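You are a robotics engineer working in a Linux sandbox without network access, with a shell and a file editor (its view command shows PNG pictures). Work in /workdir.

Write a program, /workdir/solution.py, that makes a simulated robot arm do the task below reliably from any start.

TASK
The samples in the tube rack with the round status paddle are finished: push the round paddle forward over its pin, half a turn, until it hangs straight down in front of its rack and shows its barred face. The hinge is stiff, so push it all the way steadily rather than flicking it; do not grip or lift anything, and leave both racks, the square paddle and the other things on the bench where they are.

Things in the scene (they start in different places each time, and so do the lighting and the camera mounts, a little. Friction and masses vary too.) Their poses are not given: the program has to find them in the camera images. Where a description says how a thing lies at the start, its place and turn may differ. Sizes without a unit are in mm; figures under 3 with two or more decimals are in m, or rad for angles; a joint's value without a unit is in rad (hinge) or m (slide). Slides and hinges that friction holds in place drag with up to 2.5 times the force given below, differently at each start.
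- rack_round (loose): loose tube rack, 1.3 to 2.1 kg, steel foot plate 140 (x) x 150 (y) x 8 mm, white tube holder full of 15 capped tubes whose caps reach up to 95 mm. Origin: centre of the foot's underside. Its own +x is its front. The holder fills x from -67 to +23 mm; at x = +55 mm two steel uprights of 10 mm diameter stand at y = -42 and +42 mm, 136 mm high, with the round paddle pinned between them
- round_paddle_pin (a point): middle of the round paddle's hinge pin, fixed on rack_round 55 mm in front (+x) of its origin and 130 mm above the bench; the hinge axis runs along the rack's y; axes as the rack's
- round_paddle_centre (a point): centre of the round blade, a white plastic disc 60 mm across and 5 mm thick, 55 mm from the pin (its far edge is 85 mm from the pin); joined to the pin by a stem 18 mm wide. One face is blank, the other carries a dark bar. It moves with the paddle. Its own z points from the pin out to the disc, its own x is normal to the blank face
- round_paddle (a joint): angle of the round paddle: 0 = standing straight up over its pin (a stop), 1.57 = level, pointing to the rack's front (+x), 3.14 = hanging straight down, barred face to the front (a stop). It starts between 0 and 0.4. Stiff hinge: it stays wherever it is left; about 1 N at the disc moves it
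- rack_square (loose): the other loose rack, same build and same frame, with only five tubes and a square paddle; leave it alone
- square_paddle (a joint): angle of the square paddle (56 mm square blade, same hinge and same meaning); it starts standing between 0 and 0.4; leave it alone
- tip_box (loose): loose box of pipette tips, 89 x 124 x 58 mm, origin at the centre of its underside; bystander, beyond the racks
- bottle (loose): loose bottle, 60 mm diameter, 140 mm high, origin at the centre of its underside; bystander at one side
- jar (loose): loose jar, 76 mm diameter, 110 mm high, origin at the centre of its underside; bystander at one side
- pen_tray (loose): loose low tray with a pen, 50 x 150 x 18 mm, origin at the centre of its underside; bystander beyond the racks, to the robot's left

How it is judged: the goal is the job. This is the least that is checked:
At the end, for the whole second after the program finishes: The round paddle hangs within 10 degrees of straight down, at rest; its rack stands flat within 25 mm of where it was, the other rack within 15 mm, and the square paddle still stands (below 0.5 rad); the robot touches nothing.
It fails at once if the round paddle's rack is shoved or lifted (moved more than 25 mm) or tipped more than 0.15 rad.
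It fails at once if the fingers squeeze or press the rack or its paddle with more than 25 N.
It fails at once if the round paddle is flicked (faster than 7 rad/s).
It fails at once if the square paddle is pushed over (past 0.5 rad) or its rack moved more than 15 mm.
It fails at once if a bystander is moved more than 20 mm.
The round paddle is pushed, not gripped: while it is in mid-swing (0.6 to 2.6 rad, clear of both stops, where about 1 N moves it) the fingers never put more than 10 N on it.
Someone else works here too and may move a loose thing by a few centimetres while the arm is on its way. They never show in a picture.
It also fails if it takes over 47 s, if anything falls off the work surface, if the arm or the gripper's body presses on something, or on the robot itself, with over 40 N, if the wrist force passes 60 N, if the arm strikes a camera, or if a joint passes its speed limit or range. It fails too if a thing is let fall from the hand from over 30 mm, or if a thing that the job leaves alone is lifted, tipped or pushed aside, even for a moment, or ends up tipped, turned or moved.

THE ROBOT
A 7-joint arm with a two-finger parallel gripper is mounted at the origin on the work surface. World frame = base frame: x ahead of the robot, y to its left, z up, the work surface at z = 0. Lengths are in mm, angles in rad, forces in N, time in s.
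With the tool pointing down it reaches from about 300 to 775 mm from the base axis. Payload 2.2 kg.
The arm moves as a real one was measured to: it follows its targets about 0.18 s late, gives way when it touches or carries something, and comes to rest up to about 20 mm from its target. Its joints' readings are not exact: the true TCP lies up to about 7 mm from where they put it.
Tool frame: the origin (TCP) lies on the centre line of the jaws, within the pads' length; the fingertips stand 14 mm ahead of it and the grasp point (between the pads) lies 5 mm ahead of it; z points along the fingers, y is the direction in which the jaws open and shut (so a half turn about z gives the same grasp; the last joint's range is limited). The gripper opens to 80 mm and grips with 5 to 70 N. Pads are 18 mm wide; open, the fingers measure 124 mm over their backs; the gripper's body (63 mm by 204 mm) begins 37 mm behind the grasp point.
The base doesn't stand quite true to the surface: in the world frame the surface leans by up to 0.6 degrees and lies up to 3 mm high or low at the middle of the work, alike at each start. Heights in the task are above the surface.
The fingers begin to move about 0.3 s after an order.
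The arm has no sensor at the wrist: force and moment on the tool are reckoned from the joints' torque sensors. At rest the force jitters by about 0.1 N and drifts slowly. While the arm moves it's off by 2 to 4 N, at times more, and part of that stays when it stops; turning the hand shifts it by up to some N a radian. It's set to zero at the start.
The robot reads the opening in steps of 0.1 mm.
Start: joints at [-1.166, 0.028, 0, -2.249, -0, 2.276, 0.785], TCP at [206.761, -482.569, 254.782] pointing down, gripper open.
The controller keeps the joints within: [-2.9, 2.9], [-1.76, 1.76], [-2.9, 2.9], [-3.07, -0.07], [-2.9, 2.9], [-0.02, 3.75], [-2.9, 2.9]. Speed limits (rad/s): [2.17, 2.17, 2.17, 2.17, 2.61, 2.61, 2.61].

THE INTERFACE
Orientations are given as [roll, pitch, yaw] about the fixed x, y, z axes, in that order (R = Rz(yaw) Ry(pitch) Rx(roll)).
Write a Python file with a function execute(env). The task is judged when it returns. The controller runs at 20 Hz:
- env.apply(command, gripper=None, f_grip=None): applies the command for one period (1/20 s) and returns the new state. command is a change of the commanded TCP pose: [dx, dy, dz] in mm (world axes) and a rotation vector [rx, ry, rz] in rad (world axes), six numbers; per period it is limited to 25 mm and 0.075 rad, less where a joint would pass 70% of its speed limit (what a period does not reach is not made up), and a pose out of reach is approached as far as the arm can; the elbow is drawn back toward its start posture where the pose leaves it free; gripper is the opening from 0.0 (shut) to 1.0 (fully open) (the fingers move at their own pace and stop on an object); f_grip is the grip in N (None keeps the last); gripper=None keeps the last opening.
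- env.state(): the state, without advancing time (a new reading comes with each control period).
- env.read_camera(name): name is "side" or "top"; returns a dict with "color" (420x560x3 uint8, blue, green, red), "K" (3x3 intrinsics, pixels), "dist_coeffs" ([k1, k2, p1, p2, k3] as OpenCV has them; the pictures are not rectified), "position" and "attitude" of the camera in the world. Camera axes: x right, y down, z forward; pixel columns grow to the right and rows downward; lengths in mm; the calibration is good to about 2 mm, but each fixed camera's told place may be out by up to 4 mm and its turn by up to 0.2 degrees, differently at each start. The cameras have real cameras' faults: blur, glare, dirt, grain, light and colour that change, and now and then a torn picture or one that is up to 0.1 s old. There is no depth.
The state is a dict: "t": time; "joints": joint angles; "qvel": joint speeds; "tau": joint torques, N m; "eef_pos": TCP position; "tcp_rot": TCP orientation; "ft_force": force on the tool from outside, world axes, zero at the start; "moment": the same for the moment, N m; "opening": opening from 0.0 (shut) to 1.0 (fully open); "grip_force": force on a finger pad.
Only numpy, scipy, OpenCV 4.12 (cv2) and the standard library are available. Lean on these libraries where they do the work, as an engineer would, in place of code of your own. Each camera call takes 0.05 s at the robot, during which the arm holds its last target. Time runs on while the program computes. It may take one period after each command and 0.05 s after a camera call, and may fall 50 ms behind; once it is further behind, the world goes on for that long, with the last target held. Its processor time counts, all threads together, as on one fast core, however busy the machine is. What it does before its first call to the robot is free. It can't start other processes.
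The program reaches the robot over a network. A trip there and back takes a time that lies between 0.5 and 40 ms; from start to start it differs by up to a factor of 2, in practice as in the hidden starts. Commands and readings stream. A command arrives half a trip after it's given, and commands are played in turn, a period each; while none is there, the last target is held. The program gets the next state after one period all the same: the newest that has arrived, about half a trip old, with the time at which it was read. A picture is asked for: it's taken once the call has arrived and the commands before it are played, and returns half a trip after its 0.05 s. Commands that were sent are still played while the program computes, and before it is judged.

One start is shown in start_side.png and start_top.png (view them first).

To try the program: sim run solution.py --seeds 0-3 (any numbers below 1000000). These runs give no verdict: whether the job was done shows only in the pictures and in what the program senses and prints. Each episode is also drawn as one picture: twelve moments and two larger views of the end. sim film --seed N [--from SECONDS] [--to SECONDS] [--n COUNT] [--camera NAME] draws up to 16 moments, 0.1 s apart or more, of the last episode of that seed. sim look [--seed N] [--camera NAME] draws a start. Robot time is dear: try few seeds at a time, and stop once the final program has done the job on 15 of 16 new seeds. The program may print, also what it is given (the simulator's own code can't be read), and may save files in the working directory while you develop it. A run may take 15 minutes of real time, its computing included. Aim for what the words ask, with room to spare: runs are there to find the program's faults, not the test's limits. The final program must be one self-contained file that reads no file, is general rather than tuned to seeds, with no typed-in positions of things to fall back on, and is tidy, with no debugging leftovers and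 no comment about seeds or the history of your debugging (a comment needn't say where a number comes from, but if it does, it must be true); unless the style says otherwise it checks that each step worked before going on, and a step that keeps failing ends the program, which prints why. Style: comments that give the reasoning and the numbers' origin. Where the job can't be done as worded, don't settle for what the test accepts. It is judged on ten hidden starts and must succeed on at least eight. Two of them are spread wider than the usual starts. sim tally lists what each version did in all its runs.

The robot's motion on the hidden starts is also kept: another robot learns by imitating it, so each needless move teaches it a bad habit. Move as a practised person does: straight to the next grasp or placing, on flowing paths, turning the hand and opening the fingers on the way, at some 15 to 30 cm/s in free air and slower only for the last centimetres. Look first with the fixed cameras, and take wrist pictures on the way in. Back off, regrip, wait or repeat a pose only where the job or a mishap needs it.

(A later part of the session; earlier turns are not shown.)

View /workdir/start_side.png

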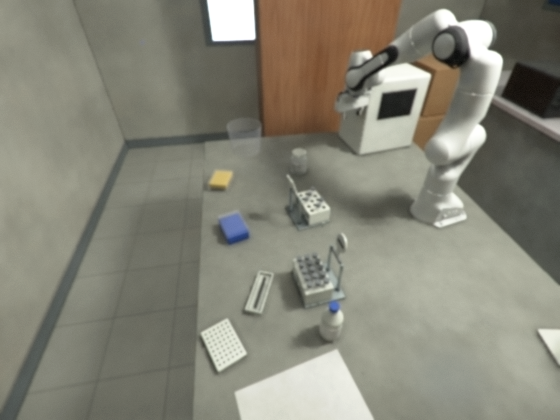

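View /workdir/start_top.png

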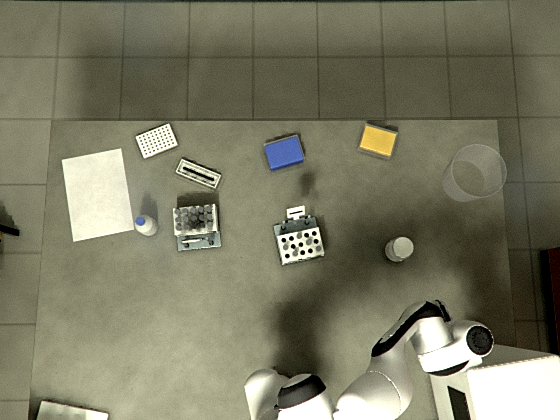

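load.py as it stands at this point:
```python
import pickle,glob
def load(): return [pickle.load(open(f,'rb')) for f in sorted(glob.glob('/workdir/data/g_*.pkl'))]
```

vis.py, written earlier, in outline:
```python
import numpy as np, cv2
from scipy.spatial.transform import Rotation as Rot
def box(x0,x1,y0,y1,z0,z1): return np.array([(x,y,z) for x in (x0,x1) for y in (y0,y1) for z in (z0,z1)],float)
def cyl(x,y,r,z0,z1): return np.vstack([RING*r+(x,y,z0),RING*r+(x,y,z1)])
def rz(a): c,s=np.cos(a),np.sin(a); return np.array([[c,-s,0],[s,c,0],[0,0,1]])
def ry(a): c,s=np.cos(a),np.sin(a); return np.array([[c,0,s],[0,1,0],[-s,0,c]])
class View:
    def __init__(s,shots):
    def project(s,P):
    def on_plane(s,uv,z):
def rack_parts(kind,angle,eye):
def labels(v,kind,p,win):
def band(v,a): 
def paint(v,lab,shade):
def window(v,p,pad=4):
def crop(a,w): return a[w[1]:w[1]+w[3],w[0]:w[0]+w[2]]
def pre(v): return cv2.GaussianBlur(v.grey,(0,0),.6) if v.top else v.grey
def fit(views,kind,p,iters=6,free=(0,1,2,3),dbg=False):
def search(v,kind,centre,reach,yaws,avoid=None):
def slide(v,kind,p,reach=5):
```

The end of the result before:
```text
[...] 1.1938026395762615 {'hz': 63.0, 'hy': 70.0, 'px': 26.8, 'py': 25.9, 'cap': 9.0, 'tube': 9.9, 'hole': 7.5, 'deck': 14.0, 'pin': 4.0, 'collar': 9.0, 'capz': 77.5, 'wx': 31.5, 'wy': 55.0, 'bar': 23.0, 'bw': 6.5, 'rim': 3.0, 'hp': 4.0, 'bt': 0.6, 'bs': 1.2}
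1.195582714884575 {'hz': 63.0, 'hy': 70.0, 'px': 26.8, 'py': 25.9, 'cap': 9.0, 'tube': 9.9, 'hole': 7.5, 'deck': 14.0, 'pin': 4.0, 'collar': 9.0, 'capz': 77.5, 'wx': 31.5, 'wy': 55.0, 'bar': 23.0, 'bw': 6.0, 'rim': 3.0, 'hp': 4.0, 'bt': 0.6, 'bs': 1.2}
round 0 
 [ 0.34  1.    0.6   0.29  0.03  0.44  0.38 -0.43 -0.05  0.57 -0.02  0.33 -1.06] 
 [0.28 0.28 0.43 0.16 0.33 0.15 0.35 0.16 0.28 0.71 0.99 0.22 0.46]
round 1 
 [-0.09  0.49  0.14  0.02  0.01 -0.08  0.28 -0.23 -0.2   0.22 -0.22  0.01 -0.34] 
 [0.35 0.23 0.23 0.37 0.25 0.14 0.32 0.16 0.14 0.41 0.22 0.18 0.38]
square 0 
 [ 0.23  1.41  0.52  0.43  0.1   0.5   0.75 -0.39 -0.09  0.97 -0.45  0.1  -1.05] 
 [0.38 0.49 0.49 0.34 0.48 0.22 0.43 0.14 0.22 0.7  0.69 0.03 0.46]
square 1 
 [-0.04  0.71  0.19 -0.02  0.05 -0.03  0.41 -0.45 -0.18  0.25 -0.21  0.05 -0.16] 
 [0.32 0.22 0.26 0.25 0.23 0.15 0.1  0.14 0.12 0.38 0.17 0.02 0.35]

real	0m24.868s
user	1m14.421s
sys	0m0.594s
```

```bash
cd /workdir; cat > t3.py <<'E'
from load import *;from vis import *;import pickle
np.set_printoptions(suppress=True,linewidth=200)
D=load();P,g=pickle.load(open('P.pkl','rb'))
A=[];b=[]
for i,d in enumerate(D):
    T,S=View(d['top']),View(d['side']);q=[x[3] for x in P if x[0]==i]
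    for t,s in ((q[0],q[1]),(q[2],q[3])):
        # triangulate
        M=np.zeros((3,3));r=np.zeros(3)
        for v,p in ((T,t),(S,s)):
            u=np.r_[p[:2],60]-v.pos;u/=np.linalg.norm(u);N=np.eye(3)-np.outer(u,u);M+=N;r+=N@v.pos
        X=np.linalg.solve(M,r);print(i,t.round(2),(t-s).round(2),round(X[2]-60,1));A.append([1,t[0]-500,t[1]]);b.append([X[2]-60,*(t-s)])
print(np.linalg.lstsq(np.array(A),np.array(b),rcond=None)[0].round(4),np.std(b,0))
def cr(v,xy,z):
    u=v.project(np.r_[xy,z]).astype(int);a=v.color[u[1]-30:u[1]+30,u[0]-30:u[0]+30];return cv2.resize(np.uint8(np.clip(a/a.max()*255,0,255)),None,fx=6,fy=6,interpolation=cv2.INTER_CUBIC)
rows=[]
for i,j,bo in ((1,(498,-395),(460,410)),(7,(590,-400),(460,400)),(9,(620,420),(570,-450))):
    T,S=View(D[i]['top']),View(D[i]['side']);rows.append(np.hstack([cr(v,x,60) for x in (j,bo) for v in (T,S)]))
cv2.imwrite('pics/z.png',np.vstack(rows))
E
python3 t3.py
```

View /workdir/pics/z.png

```text
0 [ 494.79 -105.98    7.68    0.17] [ 2.75 29.74 -0.01 -0.24] 22.1
0 [583.5  109.55   6.11   0.19] [-0.5  15.96 -0.01 -0.03] 13.0
1 [498.93 254.26   2.32   0.15] [ 6.74  6.92  0.02 -0.02] 9.1
1 [ 572.33 -132.15    5.4     0.37] [ 5.43  4.45 -0.01  0.07] 5.2
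2 [521.17 216.79   5.69   0.18] [ 0.08  1.69 -0.04 -0.01] 1.5
2 [ 510.32 -242.37    2.23    0.46] [-6.71 -0.3   0.02  0.23] -2.8
3 [448.1  164.23   0.11   0.35] [-0.38 -1.62 -0.02  0.02] -1.5
3 [544.66 -73.15   0.54   0.18] [ 0.7  -0.89 -0.01  0.01] -0.4
4 [ 554.24 -256.      0.88    0.23] [ 5.44  4.18 -0.01 -0.05] 4.6
4 [400.14 208.96   1.15   0.19] [ 4.73  1.8   0.   -0.01] 3.6
5 [ 458.86 -248.48    1.16    0.22] [ 3.57 16.53  0.   -0.22] 12.5
5 [513.66 185.41   3.84   0.11] [0.   5.1  0.01 0.03] 4.4
6 [466.55 251.77   6.02   0.21] [ 5.99  9.16  0.01 -0.05] 10.7
6 [538.09 -55.17   4.88   0.04] [2.16 1.22 0.   0.09] 1.7
7 [ 551.86 -114.13    1.3     0.21] [1.32 0.26 0.01 0.07] 0.7
7 [542.74 133.44   5.7    0.2 ] [ 1.34  4.63 -0.02 -0.01] 4.6
8 [429.07 115.84  -0.67   0.18] [ 3.34  4.54 -0.01 -0.14] 5.2
8 [ 509.44 -133.46    2.24    0.16] [5.44 9.17 0.02 0.06] 8.9
9 [ 582.34 -213.99    3.77    0.39] [ 1.09 -6.82  0.01  0.08] -4.5
9 [435.26 271.33   4.74   0.3 ] [ 6.22  3.36 -0.01  0.11] 6.0
10 [ 540.29 -265.96    3.52    0.27] [-2.34  1.01 -0.   -0.15] -0.1
10 [528.62  98.53   2.09   0.25] [ 3.32 10.55 -0.01  0.01] 10.2
11 [345.25 269.63   5.56   0.24] [-6.99  4.96 -0.02 -0.  ] 0.5
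11 [ 545.   -210.42    2.85    0.27] [-5.32  9.32  0.    0.18] 4.8
12 [439.92 -82.3    5.97   0.22] [ 8.51  9.35 -0.   -0.22] 10.2
12 [576.03 217.8    5.97   0.11] [10.03  9.74 -0.    0.08] 13.3
13 [465.16 123.47   6.77   0.13] [-0.62 -2.88 -0.   -0.08] -2.6
13 [ 428.26 -288.44    4.21    0.12] [ 0.96 -1.44  0.02  0.13] -0.6
14 [ 611.39 -107.32    3.25    0.24] [-1.87  4.96  0.01 -0.27] 3.2
14 [475.07 228.59   4.57   0.07] [-1.14  9.86  0.    0.09] 8.1
15 [ 536.73 -147.11    4.04    0.16] [ 1.65 16.31  0.03  0.28] 12.1
15 [604.92 253.59   3.02  -0.01] [-0.59  6.71  0.01  0.07] 5.8
16 [463.63 196.56   5.23   0.34] [ 2.95  3.55 -0.02  0.05] 4.4
16 [ 586.04 -299.35    0.52    0.15] [ 3.8   5.95  0.01 -0.1 ] 5.5
17 [552.38 160.68   4.72   0.34] [-4.01 13.74  0.01  0.09] 10.3
17 [ 470.18 -242.31    1.04    0.15] [-4.67 13.18 -0.01  0.04] 7.4
18 [ 514.59 -164.19    1.68    0.2 ] [ 3.25 25.68 -0.    0.26] 19.7
18 [399.71 289.95   0.4    0.17] [ 0.98 10.39 -0.01 -0.12] 9.5
19 [558.14 -84.45   3.56   0.24] [-0.15 -4.31 -0.    0.2 ] -3.4
19 [452.27 284.98   5.48   0.14] [ 3.84  4.22 -0.01  0.02] 5.7
[[ 5.6537  1.4504  6.5383 -0.0012  0.0115]
 [ 0.0036  0.0027 -0.0026  0.      0.0003]
 [ 0.0031  0.0029 -0.0016 -0.      0.    ]] [5.899217   3.84056286 7.37759249 0.0129385  0.12874112]
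```

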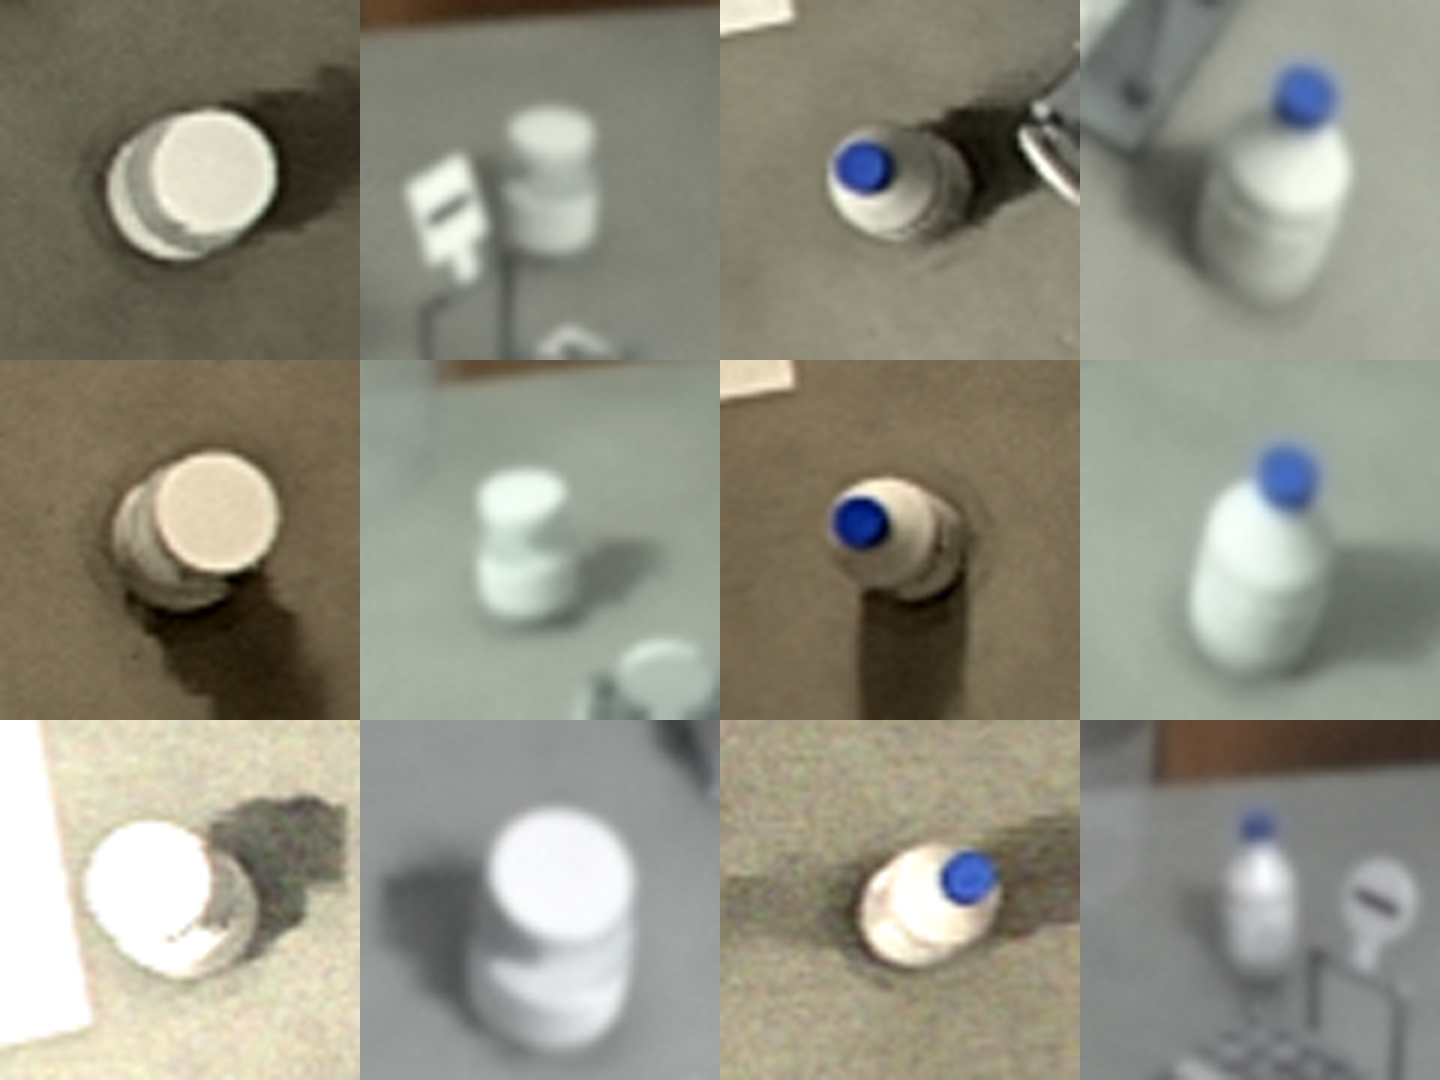

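```bash
cd /workdir; cat > touch.py <<'E'
import pickle, numpy as np, time
from scipy.spatial.transform import Rotation as Rot
def execute(env):
    s=env.state();c=np.array(s['eef_pos']);L=[]
    def st(d,rv=(0,0,0)):
        nonlocal c,s
        s=env.apply(np.r_[d,rv],gripper=0.);c=c+d;L.append((c.copy(),s))
    def go(p,rv=np.zeros(3),v=250):
        d=np.array(p)-c;n=int(max(8,np.linalg.norm(d)/v*20*1.5));u=np.linspace(0,1,n+1);u=np.diff(3*u*u-2*u**3)
        for k in u: st(d*k,np.array(rv)*k)
    first=True
    for x,y in ((670,-270),(350,0),(390,250)):
        go((c[0],c[1],270)) if not first else 0
        go((x,y,270),(0,0,1.166) if first else np.zeros(3));first=False
        go((x,y,45))
        for i in range(8): st(np.zeros(3))
        f0=s['ft_force'][2];e=s['eef_pos']-c;print('rest err',e.round(1),s['ft_force'].round(1))
        for i in range(80):
            st(np.array([0,0,-1.25]))
            if s['ft_force'][2]-f0>9: break
        print(x,y,'tip z',s['eef_pos'][2]-14,c[2]-14)
    pickle.dump(L,open('touch_%d.pkl'%int(time.time()*1000),'wb'))
    go((c[0],c[1],60))
E
sim run touch.py --seeds 0,7; python3 - <<'E'
import pickle,glob,numpy as np
np.set_printoptions(suppress=True,linewidth=200,precision=1)
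L=pickle.load(open(sorted(glob.glob('touch_*'))[0],'rb'))
for i,(c,s) in enumerate(L[:165]):
    if i%2==0 or i>105: print(round(s['t'],2),c,s['eef_pos']-c,s['ft_force'],s['tcp_rot']*57.3,round(s['opening'],2))
E
python3 -c "import matplotlib"
```

```text
seed 0: ran (21.42 s)
  peaks (forces smoothed over 0.04 s; joint_speed as a share of its limit): {'wrist_N': 16.6, 'joint_speed': 0.48}
  printed:
    rest err [-5.6  2.5 -2. ] [-8.  -2.3 -0.8]
    670 -270 tip z 4.041732713703588 -6.500000000000007
    rest err [-5.4 -0.7 -0.4] [-6.7 -2.3 -0.7]
    350 0 tip z 0.7310981833962895 -10.250000000000036
    rest err [-5.  -2.9 -1.9] [-6.4 -2.5  1.3]
    390 250 tip z 18.781735740109646 2.2499999999999645
seed 7: ran (22.07 s)
  peaks (forces smoothed over 0.04 s; joint_speed as a share of its limit): {'wrist_N': 16.55, 'joint_speed': 0.48}
  printed:
    rest err [-5.   2.5 -4.3] [-2.1  1.6  1.3]
    670 -270 tip z 4.062025533473509 -12.749999999999986
    rest err [-5.4 -0.8 -0.4] [-1.9  0.7  0.4]
    350 0 tip z 0.7305274945063012 -10.250000000000036
    rest err [-5.  -2.9 -1.9] [-1.5  0.9 -0.4]
    390 250 tip z 3.0804064552348436 -7.7500000000000355
seed 0 drawn, picture: /workdir/pics/film_22_0.png
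seed 7 drawn, picture: /workdir/pics/film_22_7.png
2 run
0.04 [ 207.  -482.   252.5] [-0.4 -0.2 -0. ] [-0.   0.2  0. ] [-180.     0.3  -66.8] 1.0
0.14 [ 209.9 -480.7  252.6] [-3.3 -1.5 -0.1] [-0.1  0.2 -0. ] [-180.     0.3  -66.8] 1.0
0.24 [ 215.4 -478.1  252.8] [-8.7 -4.  -0.3] [-0.1  0.5  0.3] [-180.     0.3  -66.8] 1.0
0.34 [ 223.5 -474.5  253.1] [-15.2  -7.   -0.6] [-1.1  0.2 -0.5] [-180.     0.3  -66.6] 0.99
0.44 [ 233.9 -469.7  253.5] [-20.6  -9.6  -1. ] [-0.2 -0.4 -0.1] [-180.     0.3  -66. ] 0.89
0.54 [ 246.4 -464.   254. ] [-24.8 -11.5  -1.5] [ 0.2 -0.5 -0.3] [-180.     0.3  -65. ] 0.77
0.64 [ 260.8 -457.4  254.6] [-28.2 -12.8  -2. ] [-1.1  1.2  0.8] [-180.     0.3  -63.7] 0.65
0.74 [ 276.9 -450.   255.2] [-31.3 -13.5  -2.6] [-1.4  2.2  1.8] [-179.9    0.3  -62.1] 0.53
0.84 [ 294.5 -441.9  255.8] [-34.4 -13.6  -3.3] [-0.6  0.7  0.4] [-179.9    0.3  -60.3] 0.4
0.94 [ 313.5 -433.3  256.5] [-37.7 -13.2  -3.9] [0.8 1.  0.9] [-179.9    0.2  -58.1] 0.28
1.04 [ 333.5 -424.1  257.3] [-40.9 -12.8  -3.7] [0.3 0.2 0.2] [-179.9    0.1  -55.6] 0.15
1.14 [ 354.6 -414.4  258.1] [-43.3 -12.9  -3.1] [-1.2  2.2  0.1] [-179.8   -0.1  -53. ] 0.04
1.24 [ 376.3 -404.5  258.9] [-45.1 -13.3  -2.7] [-1.5  1.6  0.7] [-179.7   -0.4  -50.2] 0.01
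1.34 [ 398.6 -394.3  259.8] [-46.3 -13.6  -2.7] [-2.2  2.4  2.7] [-179.6   -0.7  -47.2] 0.01
1.44 [ 421.2 -383.9  260.6] [-47.5 -13.8  -2.9] [-1.2  1.7  0.9] [-179.6   -0.8  -44.1] 0.01
1.54 [ 444.  -373.5  261.5] [-48.4 -13.7  -3.1] [-2.2  0.1  0.2] [-179.6   -0.8  -40.9] 0.01
1.64 [ 466.7 -363.1  262.3] [-49.1 -13.5  -3.1] [-2.1 -0.2  0.7] [-179.7   -0.8  -37.6] 0.01
1.74 [ 489.2 -352.8  263.2] [-49.3 -13.1  -2.9] [-0.  -0.   2.1] [-179.7   -0.8  -34.3] 0.01
1.84 [ 511.2 -342.7  264. ] [-49.2 -12.6  -2.8] [-1.6  0.8  1.2] [-179.7   -0.8  -31.1] 0.01
1.94 [ 532.7 -332.9  264.8] [-48.7 -12.   -2.7] [-1.2  1.6 -0.4] [-179.8   -0.8  -27.8] 0.01
2.04 [ 553.2 -323.5  265.6] [-47.8 -11.2  -2.6] [-1.8  2.1 -0.5] [-179.8   -0.8  -24.6] 0.01
2.14 [ 572.8 -314.5  266.3] [-46.4 -10.4  -2.6] [-1.2  0.7  0.8] [-179.8   -0.8  -21.5] 0.01
2.24 [ 591.1 -306.1  267. ] [-44.5  -9.4  -2.7] [-2.8  1.   0. ] [-179.8   -0.7  -18.5] 0.01
2.34 [ 608.  -298.4  267.7] [-42.1  -8.3  -2.7] [-1.7  2.1  0.3] [-179.8   -0.7  -15.7] 0.01
2.44 [ 623.3 -291.4  268.2] [-39.3  -7.1  -2.8] [-0.9  1.4  1.6] [-179.8   -0.7  -13.1] 0.01
2.54 [ 636.7 -285.2  268.7] [-35.9  -5.7  -2.9] [-1.7  2.5 -0.4] [-179.8   -0.6  -10.6] 0.01
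2.64 [ 648.2 -280.   269.2] [-31.9  -3.9  -3. ] [-1.2  1.5  0.9] [-179.7   -0.6   -8.4] 0.01
2.74 [ 657.4 -275.8  269.5] [-27.2  -1.8  -3.1] [-2.5  2.4  0.3] [-179.6   -0.6   -6.4] 0.01
2.84 [ 664.3 -272.6  269.8] [-22.1   0.5  -3.2] [-0.5  1.7  0.5] [-179.5   -0.6   -4.7] 0.01
2.94 [ 668.5 -270.7  269.9] [-16.4   2.6  -3.3] [-0.4  1.3 -0.5] [-179.4   -0.6   -3.3] 0.01
3.04 [ 670. -270.  270.] [-10.4   4.4  -3.5] [-2.8  1.5  0.4] [-179.4   -0.6   -2.3] 0.01
3.14 [ 670.  -270.   266.2] [-5.3  5.3 -0. ] [-2.   1.6 -1.1] [-179.4   -0.6   -1.7] 0.01
3.24 [ 670.  -270.   255.7] [-2.6  5.   9.7] [-1.9  1.3  1.2] [-179.6   -0.6   -1.3] 0.01
3.34 [ 670.  -270.   239.6] [-2.6  4.2 22.7] [-2.1  0.5  0.8] [-179.8   -0.3   -1.2] 0.01
3.44 [ 670.  -270.   219.2] [-3.3  3.3 35.8] [-3.6  2.1  1.6] [-179.8    0.2   -1.2] 0.01
3.54 [ 670.  -270.   195.8] [-2.1  2.1 46.6] [-3.5  0.9  1.1] [-179.8    0.4   -1.2] 0.01
3.64 [ 670.  -270.   170.5] [-0.4  1.3 52.5] [-3.4  0.8  1.3] [-179.9    0.4   -1.1] 0.01
3.74 [ 670.  -270.   144.5] [ 0.5  1.  53.7] [-3.5  1.7 -1.2] [-179.9    0.4   -1.1] 0.01
3.84 [ 670.  -270.   119.2] [ 0.6  1.1 51.8] [-2.9  2.  -1. ] [-179.8    0.4   -1.1] 0.01
3.94 [ 670.  -270.    95.8] [ 0.2  1.3 47.8] [-1.9  1.   0.6] [-179.8    0.5   -1.1] 0.01
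4.04 [ 670.  -270.    75.4] [-0.4  1.5 42. ] [-1.4  0.7 -0.7] [-179.8    0.6   -1.1] 0.01
4.14 [ 670.  -270.    59.3] [-1.4  1.8 34.1] [-4.1  1.   0.7] [-179.8    0.6   -1.1] 0.01
4.24 [ 670.  -270.    48.8] [-3.   2.3 23.5] [-3.4 -0.   0.5] [-179.8    0.7   -1. ] 0.01
4.34 [ 670. -270.   45.] [-4.8  2.9 10.4] [-2.4  1.5 -0.9] [-179.9    0.8   -1. ] 0.01
4.44 [ 670. -270.   45.] [-6.4  3.3 -1. ] [-0.4  1.8 -0.6] [-180.     0.9   -0.9] 0.01
4.54 [ 670. -270.   45.] [-6.9  3.3 -5.8] [-2.3  2.2  1.3] [180.    1.   -0.9] 0.01
4.64 [ 670. -270.   45.] [-6.3  3.  -5.6] [-2.1  3.5  1.7] [179.9   0.9  -0.9] 0.01
4.74 [ 670. -270.   45.] [-5.   2.5 -4.3] [-2.1  1.6  1.3] [179.9   0.7  -0.9] 0.01
4.84 [ 670.  -270.    42.5] [-4.2  2.3 -1.1] [-2.   1.6  2.8] [179.9   0.6  -0.9] 0.01
4.94 [ 670. -270.   40.] [-4.2  2.2  1.4] [-2.   1.1  2.2] [179.9   0.6  -0.9] 0.01
5.04 [ 670.  -270.    37.5] [-4.4  2.2  3.5] [-1.6  0.5  2.9] [179.8   0.7  -0.9] 0.01
5.14 [ 670. -270.   35.] [-4.9  2.4  4.8] [-2.5  1.5  3.1] [179.9   0.8  -0.9] 0.01
5.24 [ 670.  -270.    32.5] [-5.4  2.6  5.1] [-3.  -0.1  0.3] [179.9   0.9  -0.9] 0.01
5.34 [ 670. -270.   30.] [-5.9  2.8  4.9] [-2.2  0.4  0.7] [179.9   0.9  -0.9] 0.01
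5.39 [ 670.  -270.    28.8] [-6.1  2.9  4.7] [-1.7  1.2  0.3] [179.9   0.9  -0.9] 0.01
5.44 [ 670.  -270.    27.5] [-6.3  3.   4.5] [-1.4  1.8  0.4] [179.9   0.9  -0.9] 0.01
5.49 [ 670.  -270.    26.3] [-6.4  3.   4.4] [-3.   2.6 -1.1] [179.9   0.9  -0.9] 0.01
5.54 [ 670. -270.   25.] [-6.5  3.1  4.3] [-3.   2.9 -0.6] [179.9   0.9  -0.9] 0.01
5.59 [ 670.  -270.    23.8] [-6.5  3.1  4.3] [-3.7  1.6 -0.3] [179.9   0.9  -0.9] 0.01
5.64 [ 670.  -270.    22.5] [-6.6  3.1  4.3] [-1.7  1.2 -0.4] [179.9   0.9  -0.9] 0.01
5.69 [ 670.  -270.    21.3] [-6.6  3.1  4.3] [-0.7  1.1  0.8] [179.9   0.9  -0.9] 0.01
5.74 [ 670. -270.   20.] [-6.6  3.1  4.4] [-1.1  1.   1.9] [179.9   0.9  -0.9] 0.01
5.79 [ 670.  -270.    18.8] [-6.6  3.1  4.4] [-1.8  2.1  1.3] [179.9   0.9  -0.9] 0.01
5.84 [ 670.  -270.    17.5] [-6.6  3.1  4.5] [-2.  2.  0.] [179.9   0.9  -0.9] 0.01
5.89 [ 670.  -270.    16.3] [-6.6  3.1  4.5] [-0.8  2.3  0.5] [179.9   0.9  -0.9] 0.01
5.94 [ 670. -270.   15.] [-6.6  3.1  4.5] [-3.2  1.1  0.6] [179.9   0.9  -0.9] 0.01
5.99 [ 670.  -270.    13.8] [-6.6  3.1  4.6] [-2.6  1.2  3.2] [180.    0.9  -0.9] 0.01
6.04 [ 670.  -270.    12.5] [-6.1  2.9  6. ] [-1.3  0.3  2.1] [179.9   0.9  -0.9] 0.01
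6.09 [ 670.  -270.    11.3] [-5.9  2.9  7. ] [-5.   1.9  9. ] [179.9   0.8  -0.9] 0.01
6.14 [ 670. -270.   10.] [-5.7  2.9  8.2] [-4.5  2.2  6. ] [179.9   0.8  -0.9] 0.01
6.19 [ 670.  -270.     8.8] [-5.7  2.8  9.5] [-5.4  3.1  7.3] [179.9   0.8  -0.9] 0.01
6.24 [ 670.  -270.     7.5] [-5.7  2.9 10.7] [-5.2  2.7  7.4] [179.9   0.8  -0.9] 0.01
6.29 [ 670.  -270.     6.3] [-5.7  2.9 11.9] [-5.6  2.7  7.4] [179.9   0.8  -0.9] 0.01
6.34 [ 670. -270.    5.] [-5.8  2.9 13.1] [-5.5  2.9  7.9] [179.9   0.8  -0.9] 0.01
6.39 [ 670.  -270.     3.8] [-5.8  2.9 14.4] [-5.8  3.1  9.3] [179.9   0.9  -0.9] 0.01
6.44 [ 670.  -270.     2.5] [-5.8  2.9 15.6] [-5.9  3.  10.2] [179.9   0.9  -0.9] 0.01
6.49 [ 670.  -270.     1.3] [-5.8  2.9 16.8] [-6.   3.1 10.7] [179.9   0.9  -0.9] 0.01
6.54 [ 670. -270.    2.] [-5.8  2.9 16. ] [-6.1  3.1 11.3] [179.9   0.9  -0.9] 0.01
6.59 [ 670.  -270.     4.3] [-5.8  2.9 13.8] [-6.4  3.2 12.4] [179.9   0.9  -0.9] 0.01
6.64 [ 670.  -270.     7.9] [-5.8  2.9 10.1] [-6.4  3.3 12.6] [179.9   0.9  -0.9] 0.01
6.69 [ 670.  -270.    12.8] [-5.8  2.9  5.3] [-6.8  3.7 12.5] [179.9   0.9  -1. ] 0.01
6.74 [ 670.  -270.    18.9] [-5.7  2.9 -0.8] [-7.6  3.9 12. ] [179.9   0.9  -1. ] 0.01
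6.79 [ 670.  -270.    26.1] [-5.7  2.9 -7.9] [-8.2  3.9 10.9] [179.9   0.8  -1. ] 0.01
6.84 [ 670.  -270.    34.2] [ -5.6   2.8 -15.9] [-6.4  3.5  7.3] [179.9   0.8  -1. ] 0.01
6.89 [ 670.  -270.    43.2] [ -5.4   2.8 -24.7] [-1.2  1.5  1.3] [179.9   0.8  -1. ] 0.01
6.94 [ 670.  -270.    53.1] [ -4.7   2.5 -33.7] [-2.9 -0.5  1. ] [179.9   0.7  -0.9] 0.01
6.99 [ 670.  -270.    63.6] [ -3.5   1.9 -42.2] [-3.2 -0.   0.4] [179.8   0.5  -0.9] 0.01
7.04 [ 670.  -270.    74.7] [ -1.8   1.2 -49.5] [-2.3  1.6 -1.1] [179.7   0.2  -0.9] 0.01
7.09 [ 670.  -270.    86.3] [  0.    0.4 -55.3] [-1.8  1.4 -1.1] [179.6  -0.1  -0.9] 0.01
7.14 [ 670.  -270.    98.3] [  1.7  -0.4 -59.4] [-2.1  2.8 -1.5] [179.5  -0.3  -0.9] 0.01
7.19 [ 670.  -270.   110.6] [  3.3  -1.1 -62. ] [-3.2  2.5 -0.3] [179.4  -0.4  -0.9] 0.01
7.24 [ 670. -270.  123.] [  4.7  -1.7 -63. ] [-1.8  1.  -1. ] [179.4  -0.5  -0.9] 0.01
7.29 [ 670.  -270.   135.6] [  6.   -2.2 -63. ] [-2.5  2.8  1.2] [179.3  -0.5  -0.9] 0.01
7.34 [ 670.  -270.   148.2] [  7.1  -2.7 -62. ] [-1.8  0.   0.9] [179.3  -0.5  -0.9] 0.01
7.39 [ 670.  -270.   160.7] [  7.9  -3.  -60.6] [-3.4  1.2  0.7] [179.3  -0.5  -0.9] 0.01
7.44 [ 670. -270.  173.] [  8.3  -3.1 -58.9] [-1.7  2.1 -1.1] [179.3  -0.5  -0.9] 0.01
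7.49 [ 670. -270.  185.] [  8.5  -3.2 -57. ] [-2.9 -1.1  1.9] [179.3  -0.5  -0.9] 0.01
7.54 [ 670.  -270.   196.6] [  8.3  -3.1 -55.1] [-3.  -0.3  0. ] [179.3  -0.5  -0.9] 0.01
7.59 [ 670.  -270.   207.7] [  7.9  -2.9 -53.1] [-1.8  1.8  0.9] [179.3  -0.5  -0.9] 0.01
7.64 [ 670.  -270.   218.2] [  7.2  -2.7 -51. ] [-0.4  1.8  0.9] [179.3  -0.4  -0.9] 0.01
7.69 [ 670. -270.  228.] [  6.2  -2.3 -48.8] [-3.   1.   1.9] [179.3  -0.4  -0.9] 0.01
7.74 [ 670. -270.  237.] [  5.3  -1.9 -46.3] [-1.3  1.7 -1.1] [179.3  -0.4  -0.9] 0.01
7.79 [ 670.  -270.   245.2] [  4.3  -1.6 -43.4] [-2.9  2.1  1.7] [179.3  -0.3  -0.9] 0.01
7.84 [ 670.  -270.   252.4] [  3.5  -1.3 -40.1] [-1.3  0.5 -0.3] [179.3  -0.3  -1. ] 0.01
7.89 [ 670.  -270.   258.5] [  2.8  -1.1 -36.3] [-3.8  1.   1.7] [179.3  -0.3  -1. ] 0.01
7.94 [ 670.  -270.   263.4] [  2.3  -0.9 -32. ] [-2.7  1.3  1.5] [179.3  -0.2  -1. ] 0.01
7.99 [ 670. -270.  267.] [  2.   -0.8 -27.4] [-1.6 -0.2  0. ] [179.3  -0.2  -1. ] 0.01
8.04 [ 670.  -270.   269.2] [  1.7  -0.7 -22.3] [-0.7 -1.1  0.2] [179.2  -0.2  -1. ] 0.01
8.09 [ 670. -270.  270.] [  1.5  -0.6 -16.9] [-3.8  2.   0.3] [179.2  -0.2  -1. ] 0.01
8.14 [ 669.6 -269.7  270. ] [  1.8  -0.9 -11.9] [-1.9  0.1 -0.5] [179.2  -0.2  -1. ] 0.01
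8.19 [ 668.5 -268.7  270. ] [ 2.9 -1.8 -8.2] [-3.5  0.2  0.3] [179.2  -0.3  -1. ] 0.01
8.24 [ 666.7 -267.2  270. ] [ 4.7 -3.3 -6. ] [-1.6 -0.5 -0.7] [179.2  -0.3  -1. ] 0.01
Traceback (most recent call last):
  File "<string>", line 1, in <module>
    import matplotlib
ModuleNotFoundError: No module named 'matplotlib'
```

View /workdir/pics/film_22_0.png

```bash
cd /workdir; python3 - <<'E'
import pickle,glob,numpy as np
np.set_printoptions(suppress=True,linewidth=200,precision=1)
for f in sorted(glob.glob('touch_*')):
  L=pickle.load(open(f,'rb'))
  for i,(c,s) in enumerate(L[-24:]): print(round(s['t'],2),c,s['eef_pos']-c,s['ft_force'])
E
```

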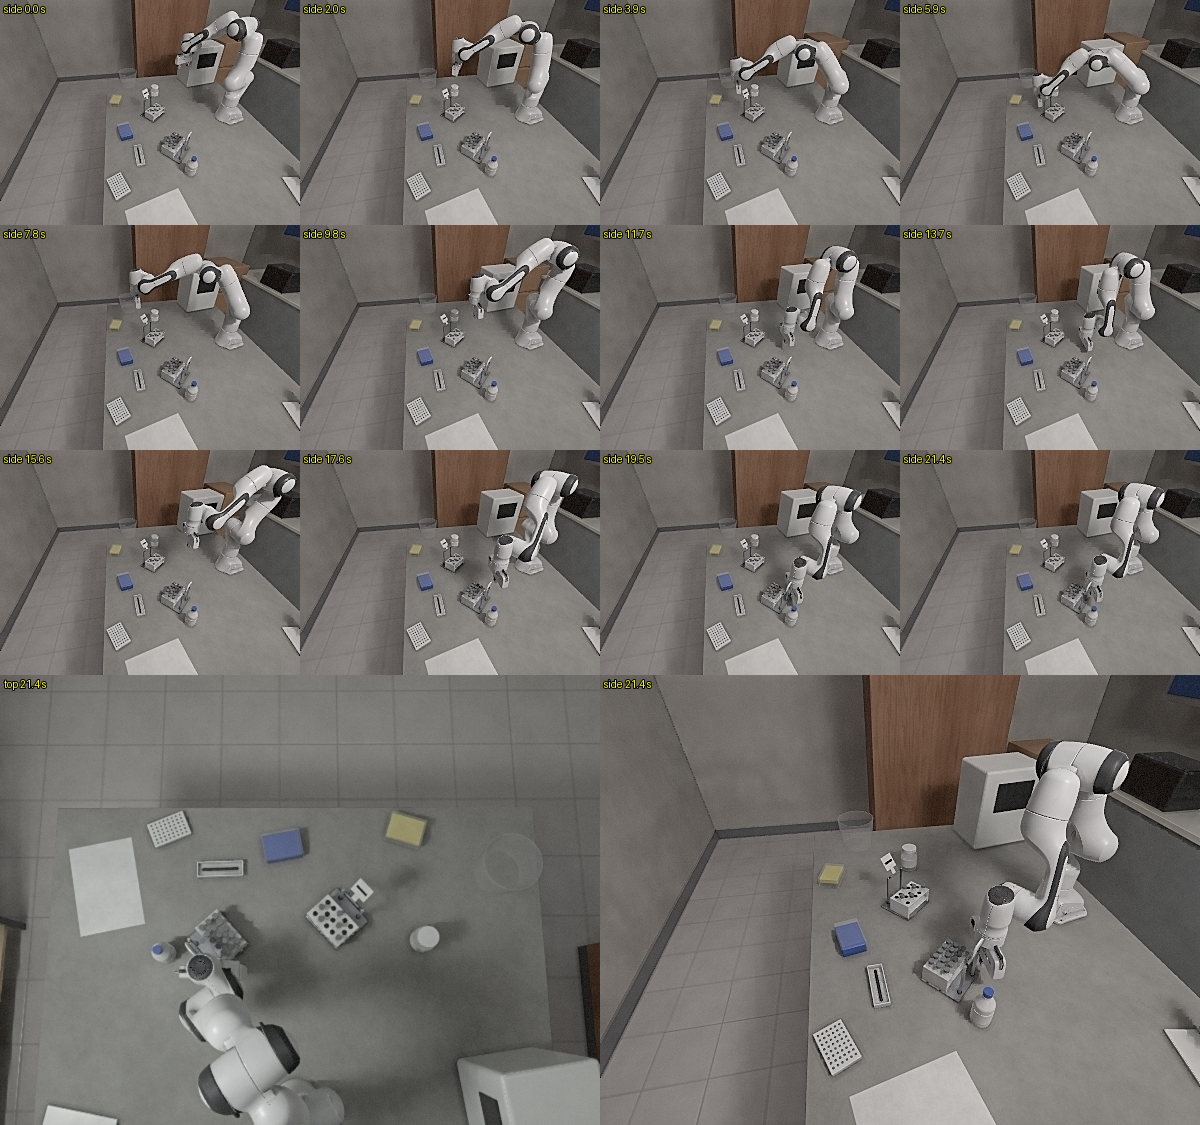

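```text
19.19 [390. 250.  35.] [-4.3 -3.2  7. ] [-1.5  0.2 -1.8]
19.24 [390.  250.   33.7] [-4.4 -3.3  7.3] [-0.9  1.5  0.1]
19.29 [390.  250.   32.5] [-4.6 -3.5  7.5] [-1.   1.8 -1.2]
19.34 [390.  250.   31.2] [-4.9 -3.6  7.5] [-1.   2.1  1.1]
19.39 [390. 250.  30.] [-5.1 -3.8  7.4] [-2.6  1.3  0.9]
19.44 [390.  250.   28.7] [-5.3 -3.9  7.2] [-1.8  1.2 -0.7]
19.49 [390.  250.   27.5] [-5.4 -4.   7.1] [-1.6  1.1 -1.1]
19.54 [390.  250.   26.2] [-5.4 -4.   7. ] [-2.4  1.4 -1.5]
19.59 [390. 250.  25.] [-5.4 -4.1  7. ] [-3.4  1.7 -0.6]
19.64 [390.  250.   23.7] [-5.4 -4.1  6.9] [-4.3  2.1 -0.3]
19.69 [390.  250.   22.5] [-5.4 -4.1  6.9] [-3.8  1.4  0.8]
19.74 [390.  250.   21.2] [-5.3 -4.1  6.9] [-2.   2.3  0.5]
19.79 [390. 250.  20.] [-5.3 -4.1  6.9] [-2.2  0.9 -1. ]
19.84 [390.  250.   18.7] [-5.3 -4.1  7. ] [-1.7  1.7 -0.7]
19.89 [390.  250.   17.5] [-5.3 -4.1  7. ] [-2.9  1.3 -0. ]
19.94 [390.  250.   16.2] [-5.3 -4.1  7. ] [-2.6  1.1  0.3]
19.99 [390. 250.  15.] [-5.3 -4.   7. ] [-3.5  1.2  1.2]
20.04 [390.  250.   13.7] [-5.3 -4.   7.1] [-2.   0.4  1. ]
20.09 [390.  250.   12.5] [-5.3 -3.9  7.1] [-1.2  1.8  1.5]
20.14 [390.  250.   11.2] [-5.3 -3.9  7.1] [-2.7  1.9  1. ]
20.19 [390. 250.  10.] [-5.4 -3.8  7.1] [-2.3 -0.3  8.2]
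20.24 [390.  250.    8.7] [-5.2 -3.6  8.5] [-1.2  1.4  1.6]
20.29 [390.  250.    7.5] [-5.2 -3.6  9.6] [-3.9 -1.   8.3]
20.34 [390.  250.    6.2] [-5.2 -3.6 10.8] [-5.3 -1.4 11.7]
18.54 [390. 250.  45.] [-5.  -2.9 -1.9] [-6.4 -2.5  1.3]
18.59 [390.  250.   43.7] [-4.6 -2.7 -0.5] [-6.7 -2.8  0.6]
18.64 [390.  250.   42.5] [-4.4 -2.7  0.8] [-7.4 -2.4 -0.2]
18.69 [390.  250.   41.2] [-4.3 -2.7  2.1] [-7.6 -2.2 -0.3]
18.74 [390. 250.  40.] [-4.3 -2.8  3.2] [-8.4 -2.4 -1. ]
18.79 [390.  250.   38.7] [-4.3 -2.9  4.4] [-7.7 -1.9 -0.9]
18.84 [390.  250.   37.5] [-4.2 -3.1  5.5] [-7.7 -2.3 -1. ]
18.89 [390.  250.   36.2] [-4.2 -3.2  6.4] [-6.2 -3.6 -0.5]
18.94 [390. 250.  35.] [-4.3 -3.2  7. ] [-6.  -3.4 -1.1]
18.99 [390.  250.   33.7] [-4.4 -3.4  7.3] [-6.7 -3.4 -1.5]
19.04 [390.  250.   32.5] [-4.6 -3.5  7.5] [-5.6 -3.9 -0.7]
19.09 [390.  250.   31.2] [-4.9 -3.6  7.5] [-5.6 -3.1 -0.6]
19.14 [390. 250.  30.] [-5.1 -3.8  7.4] [-6.8 -1.9 -0.8]
19.19 [390.  250.   28.7] [-5.3 -3.9  7.2] [-8.8 -0.9 -1.3]
19.24 [390.  250.   27.5] [-5.4 -4.   7.1] [-7.8 -0.8 -0.4]
19.29 [390.  250.   26.2] [-5.2 -3.9  7.3] [-10.4  -3.1   3.9]
19.34 [390. 250.  25.] [-4.9 -3.7  8.4] [-12.8  -4.8   3.2]
19.39 [390.  250.   23.7] [-4.7 -3.7  9.6] [-12.8  -5.2   3.1]
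19.44 [390.  250.   22.5] [-4.6 -3.7 10.8] [-12.9  -5.6   3.8]
19.49 [390.  250.   21.2] [-4.5 -3.8 12. ] [-13.5  -5.8   5.6]
19.54 [390. 250.  20.] [-4.3 -3.7 13.1] [-13.1  -5.4   6.9]
19.59 [390.  250.   18.7] [-4.1 -3.6 14.3] [-12.7  -4.5   7.7]
19.64 [390.  250.   17.5] [-3.9 -3.5 15.4] [-13.3  -4.6   9.4]
19.69 [390.  250.   16.2] [-3.6 -3.3 16.5] [-13.7  -5.7  11. ]
```

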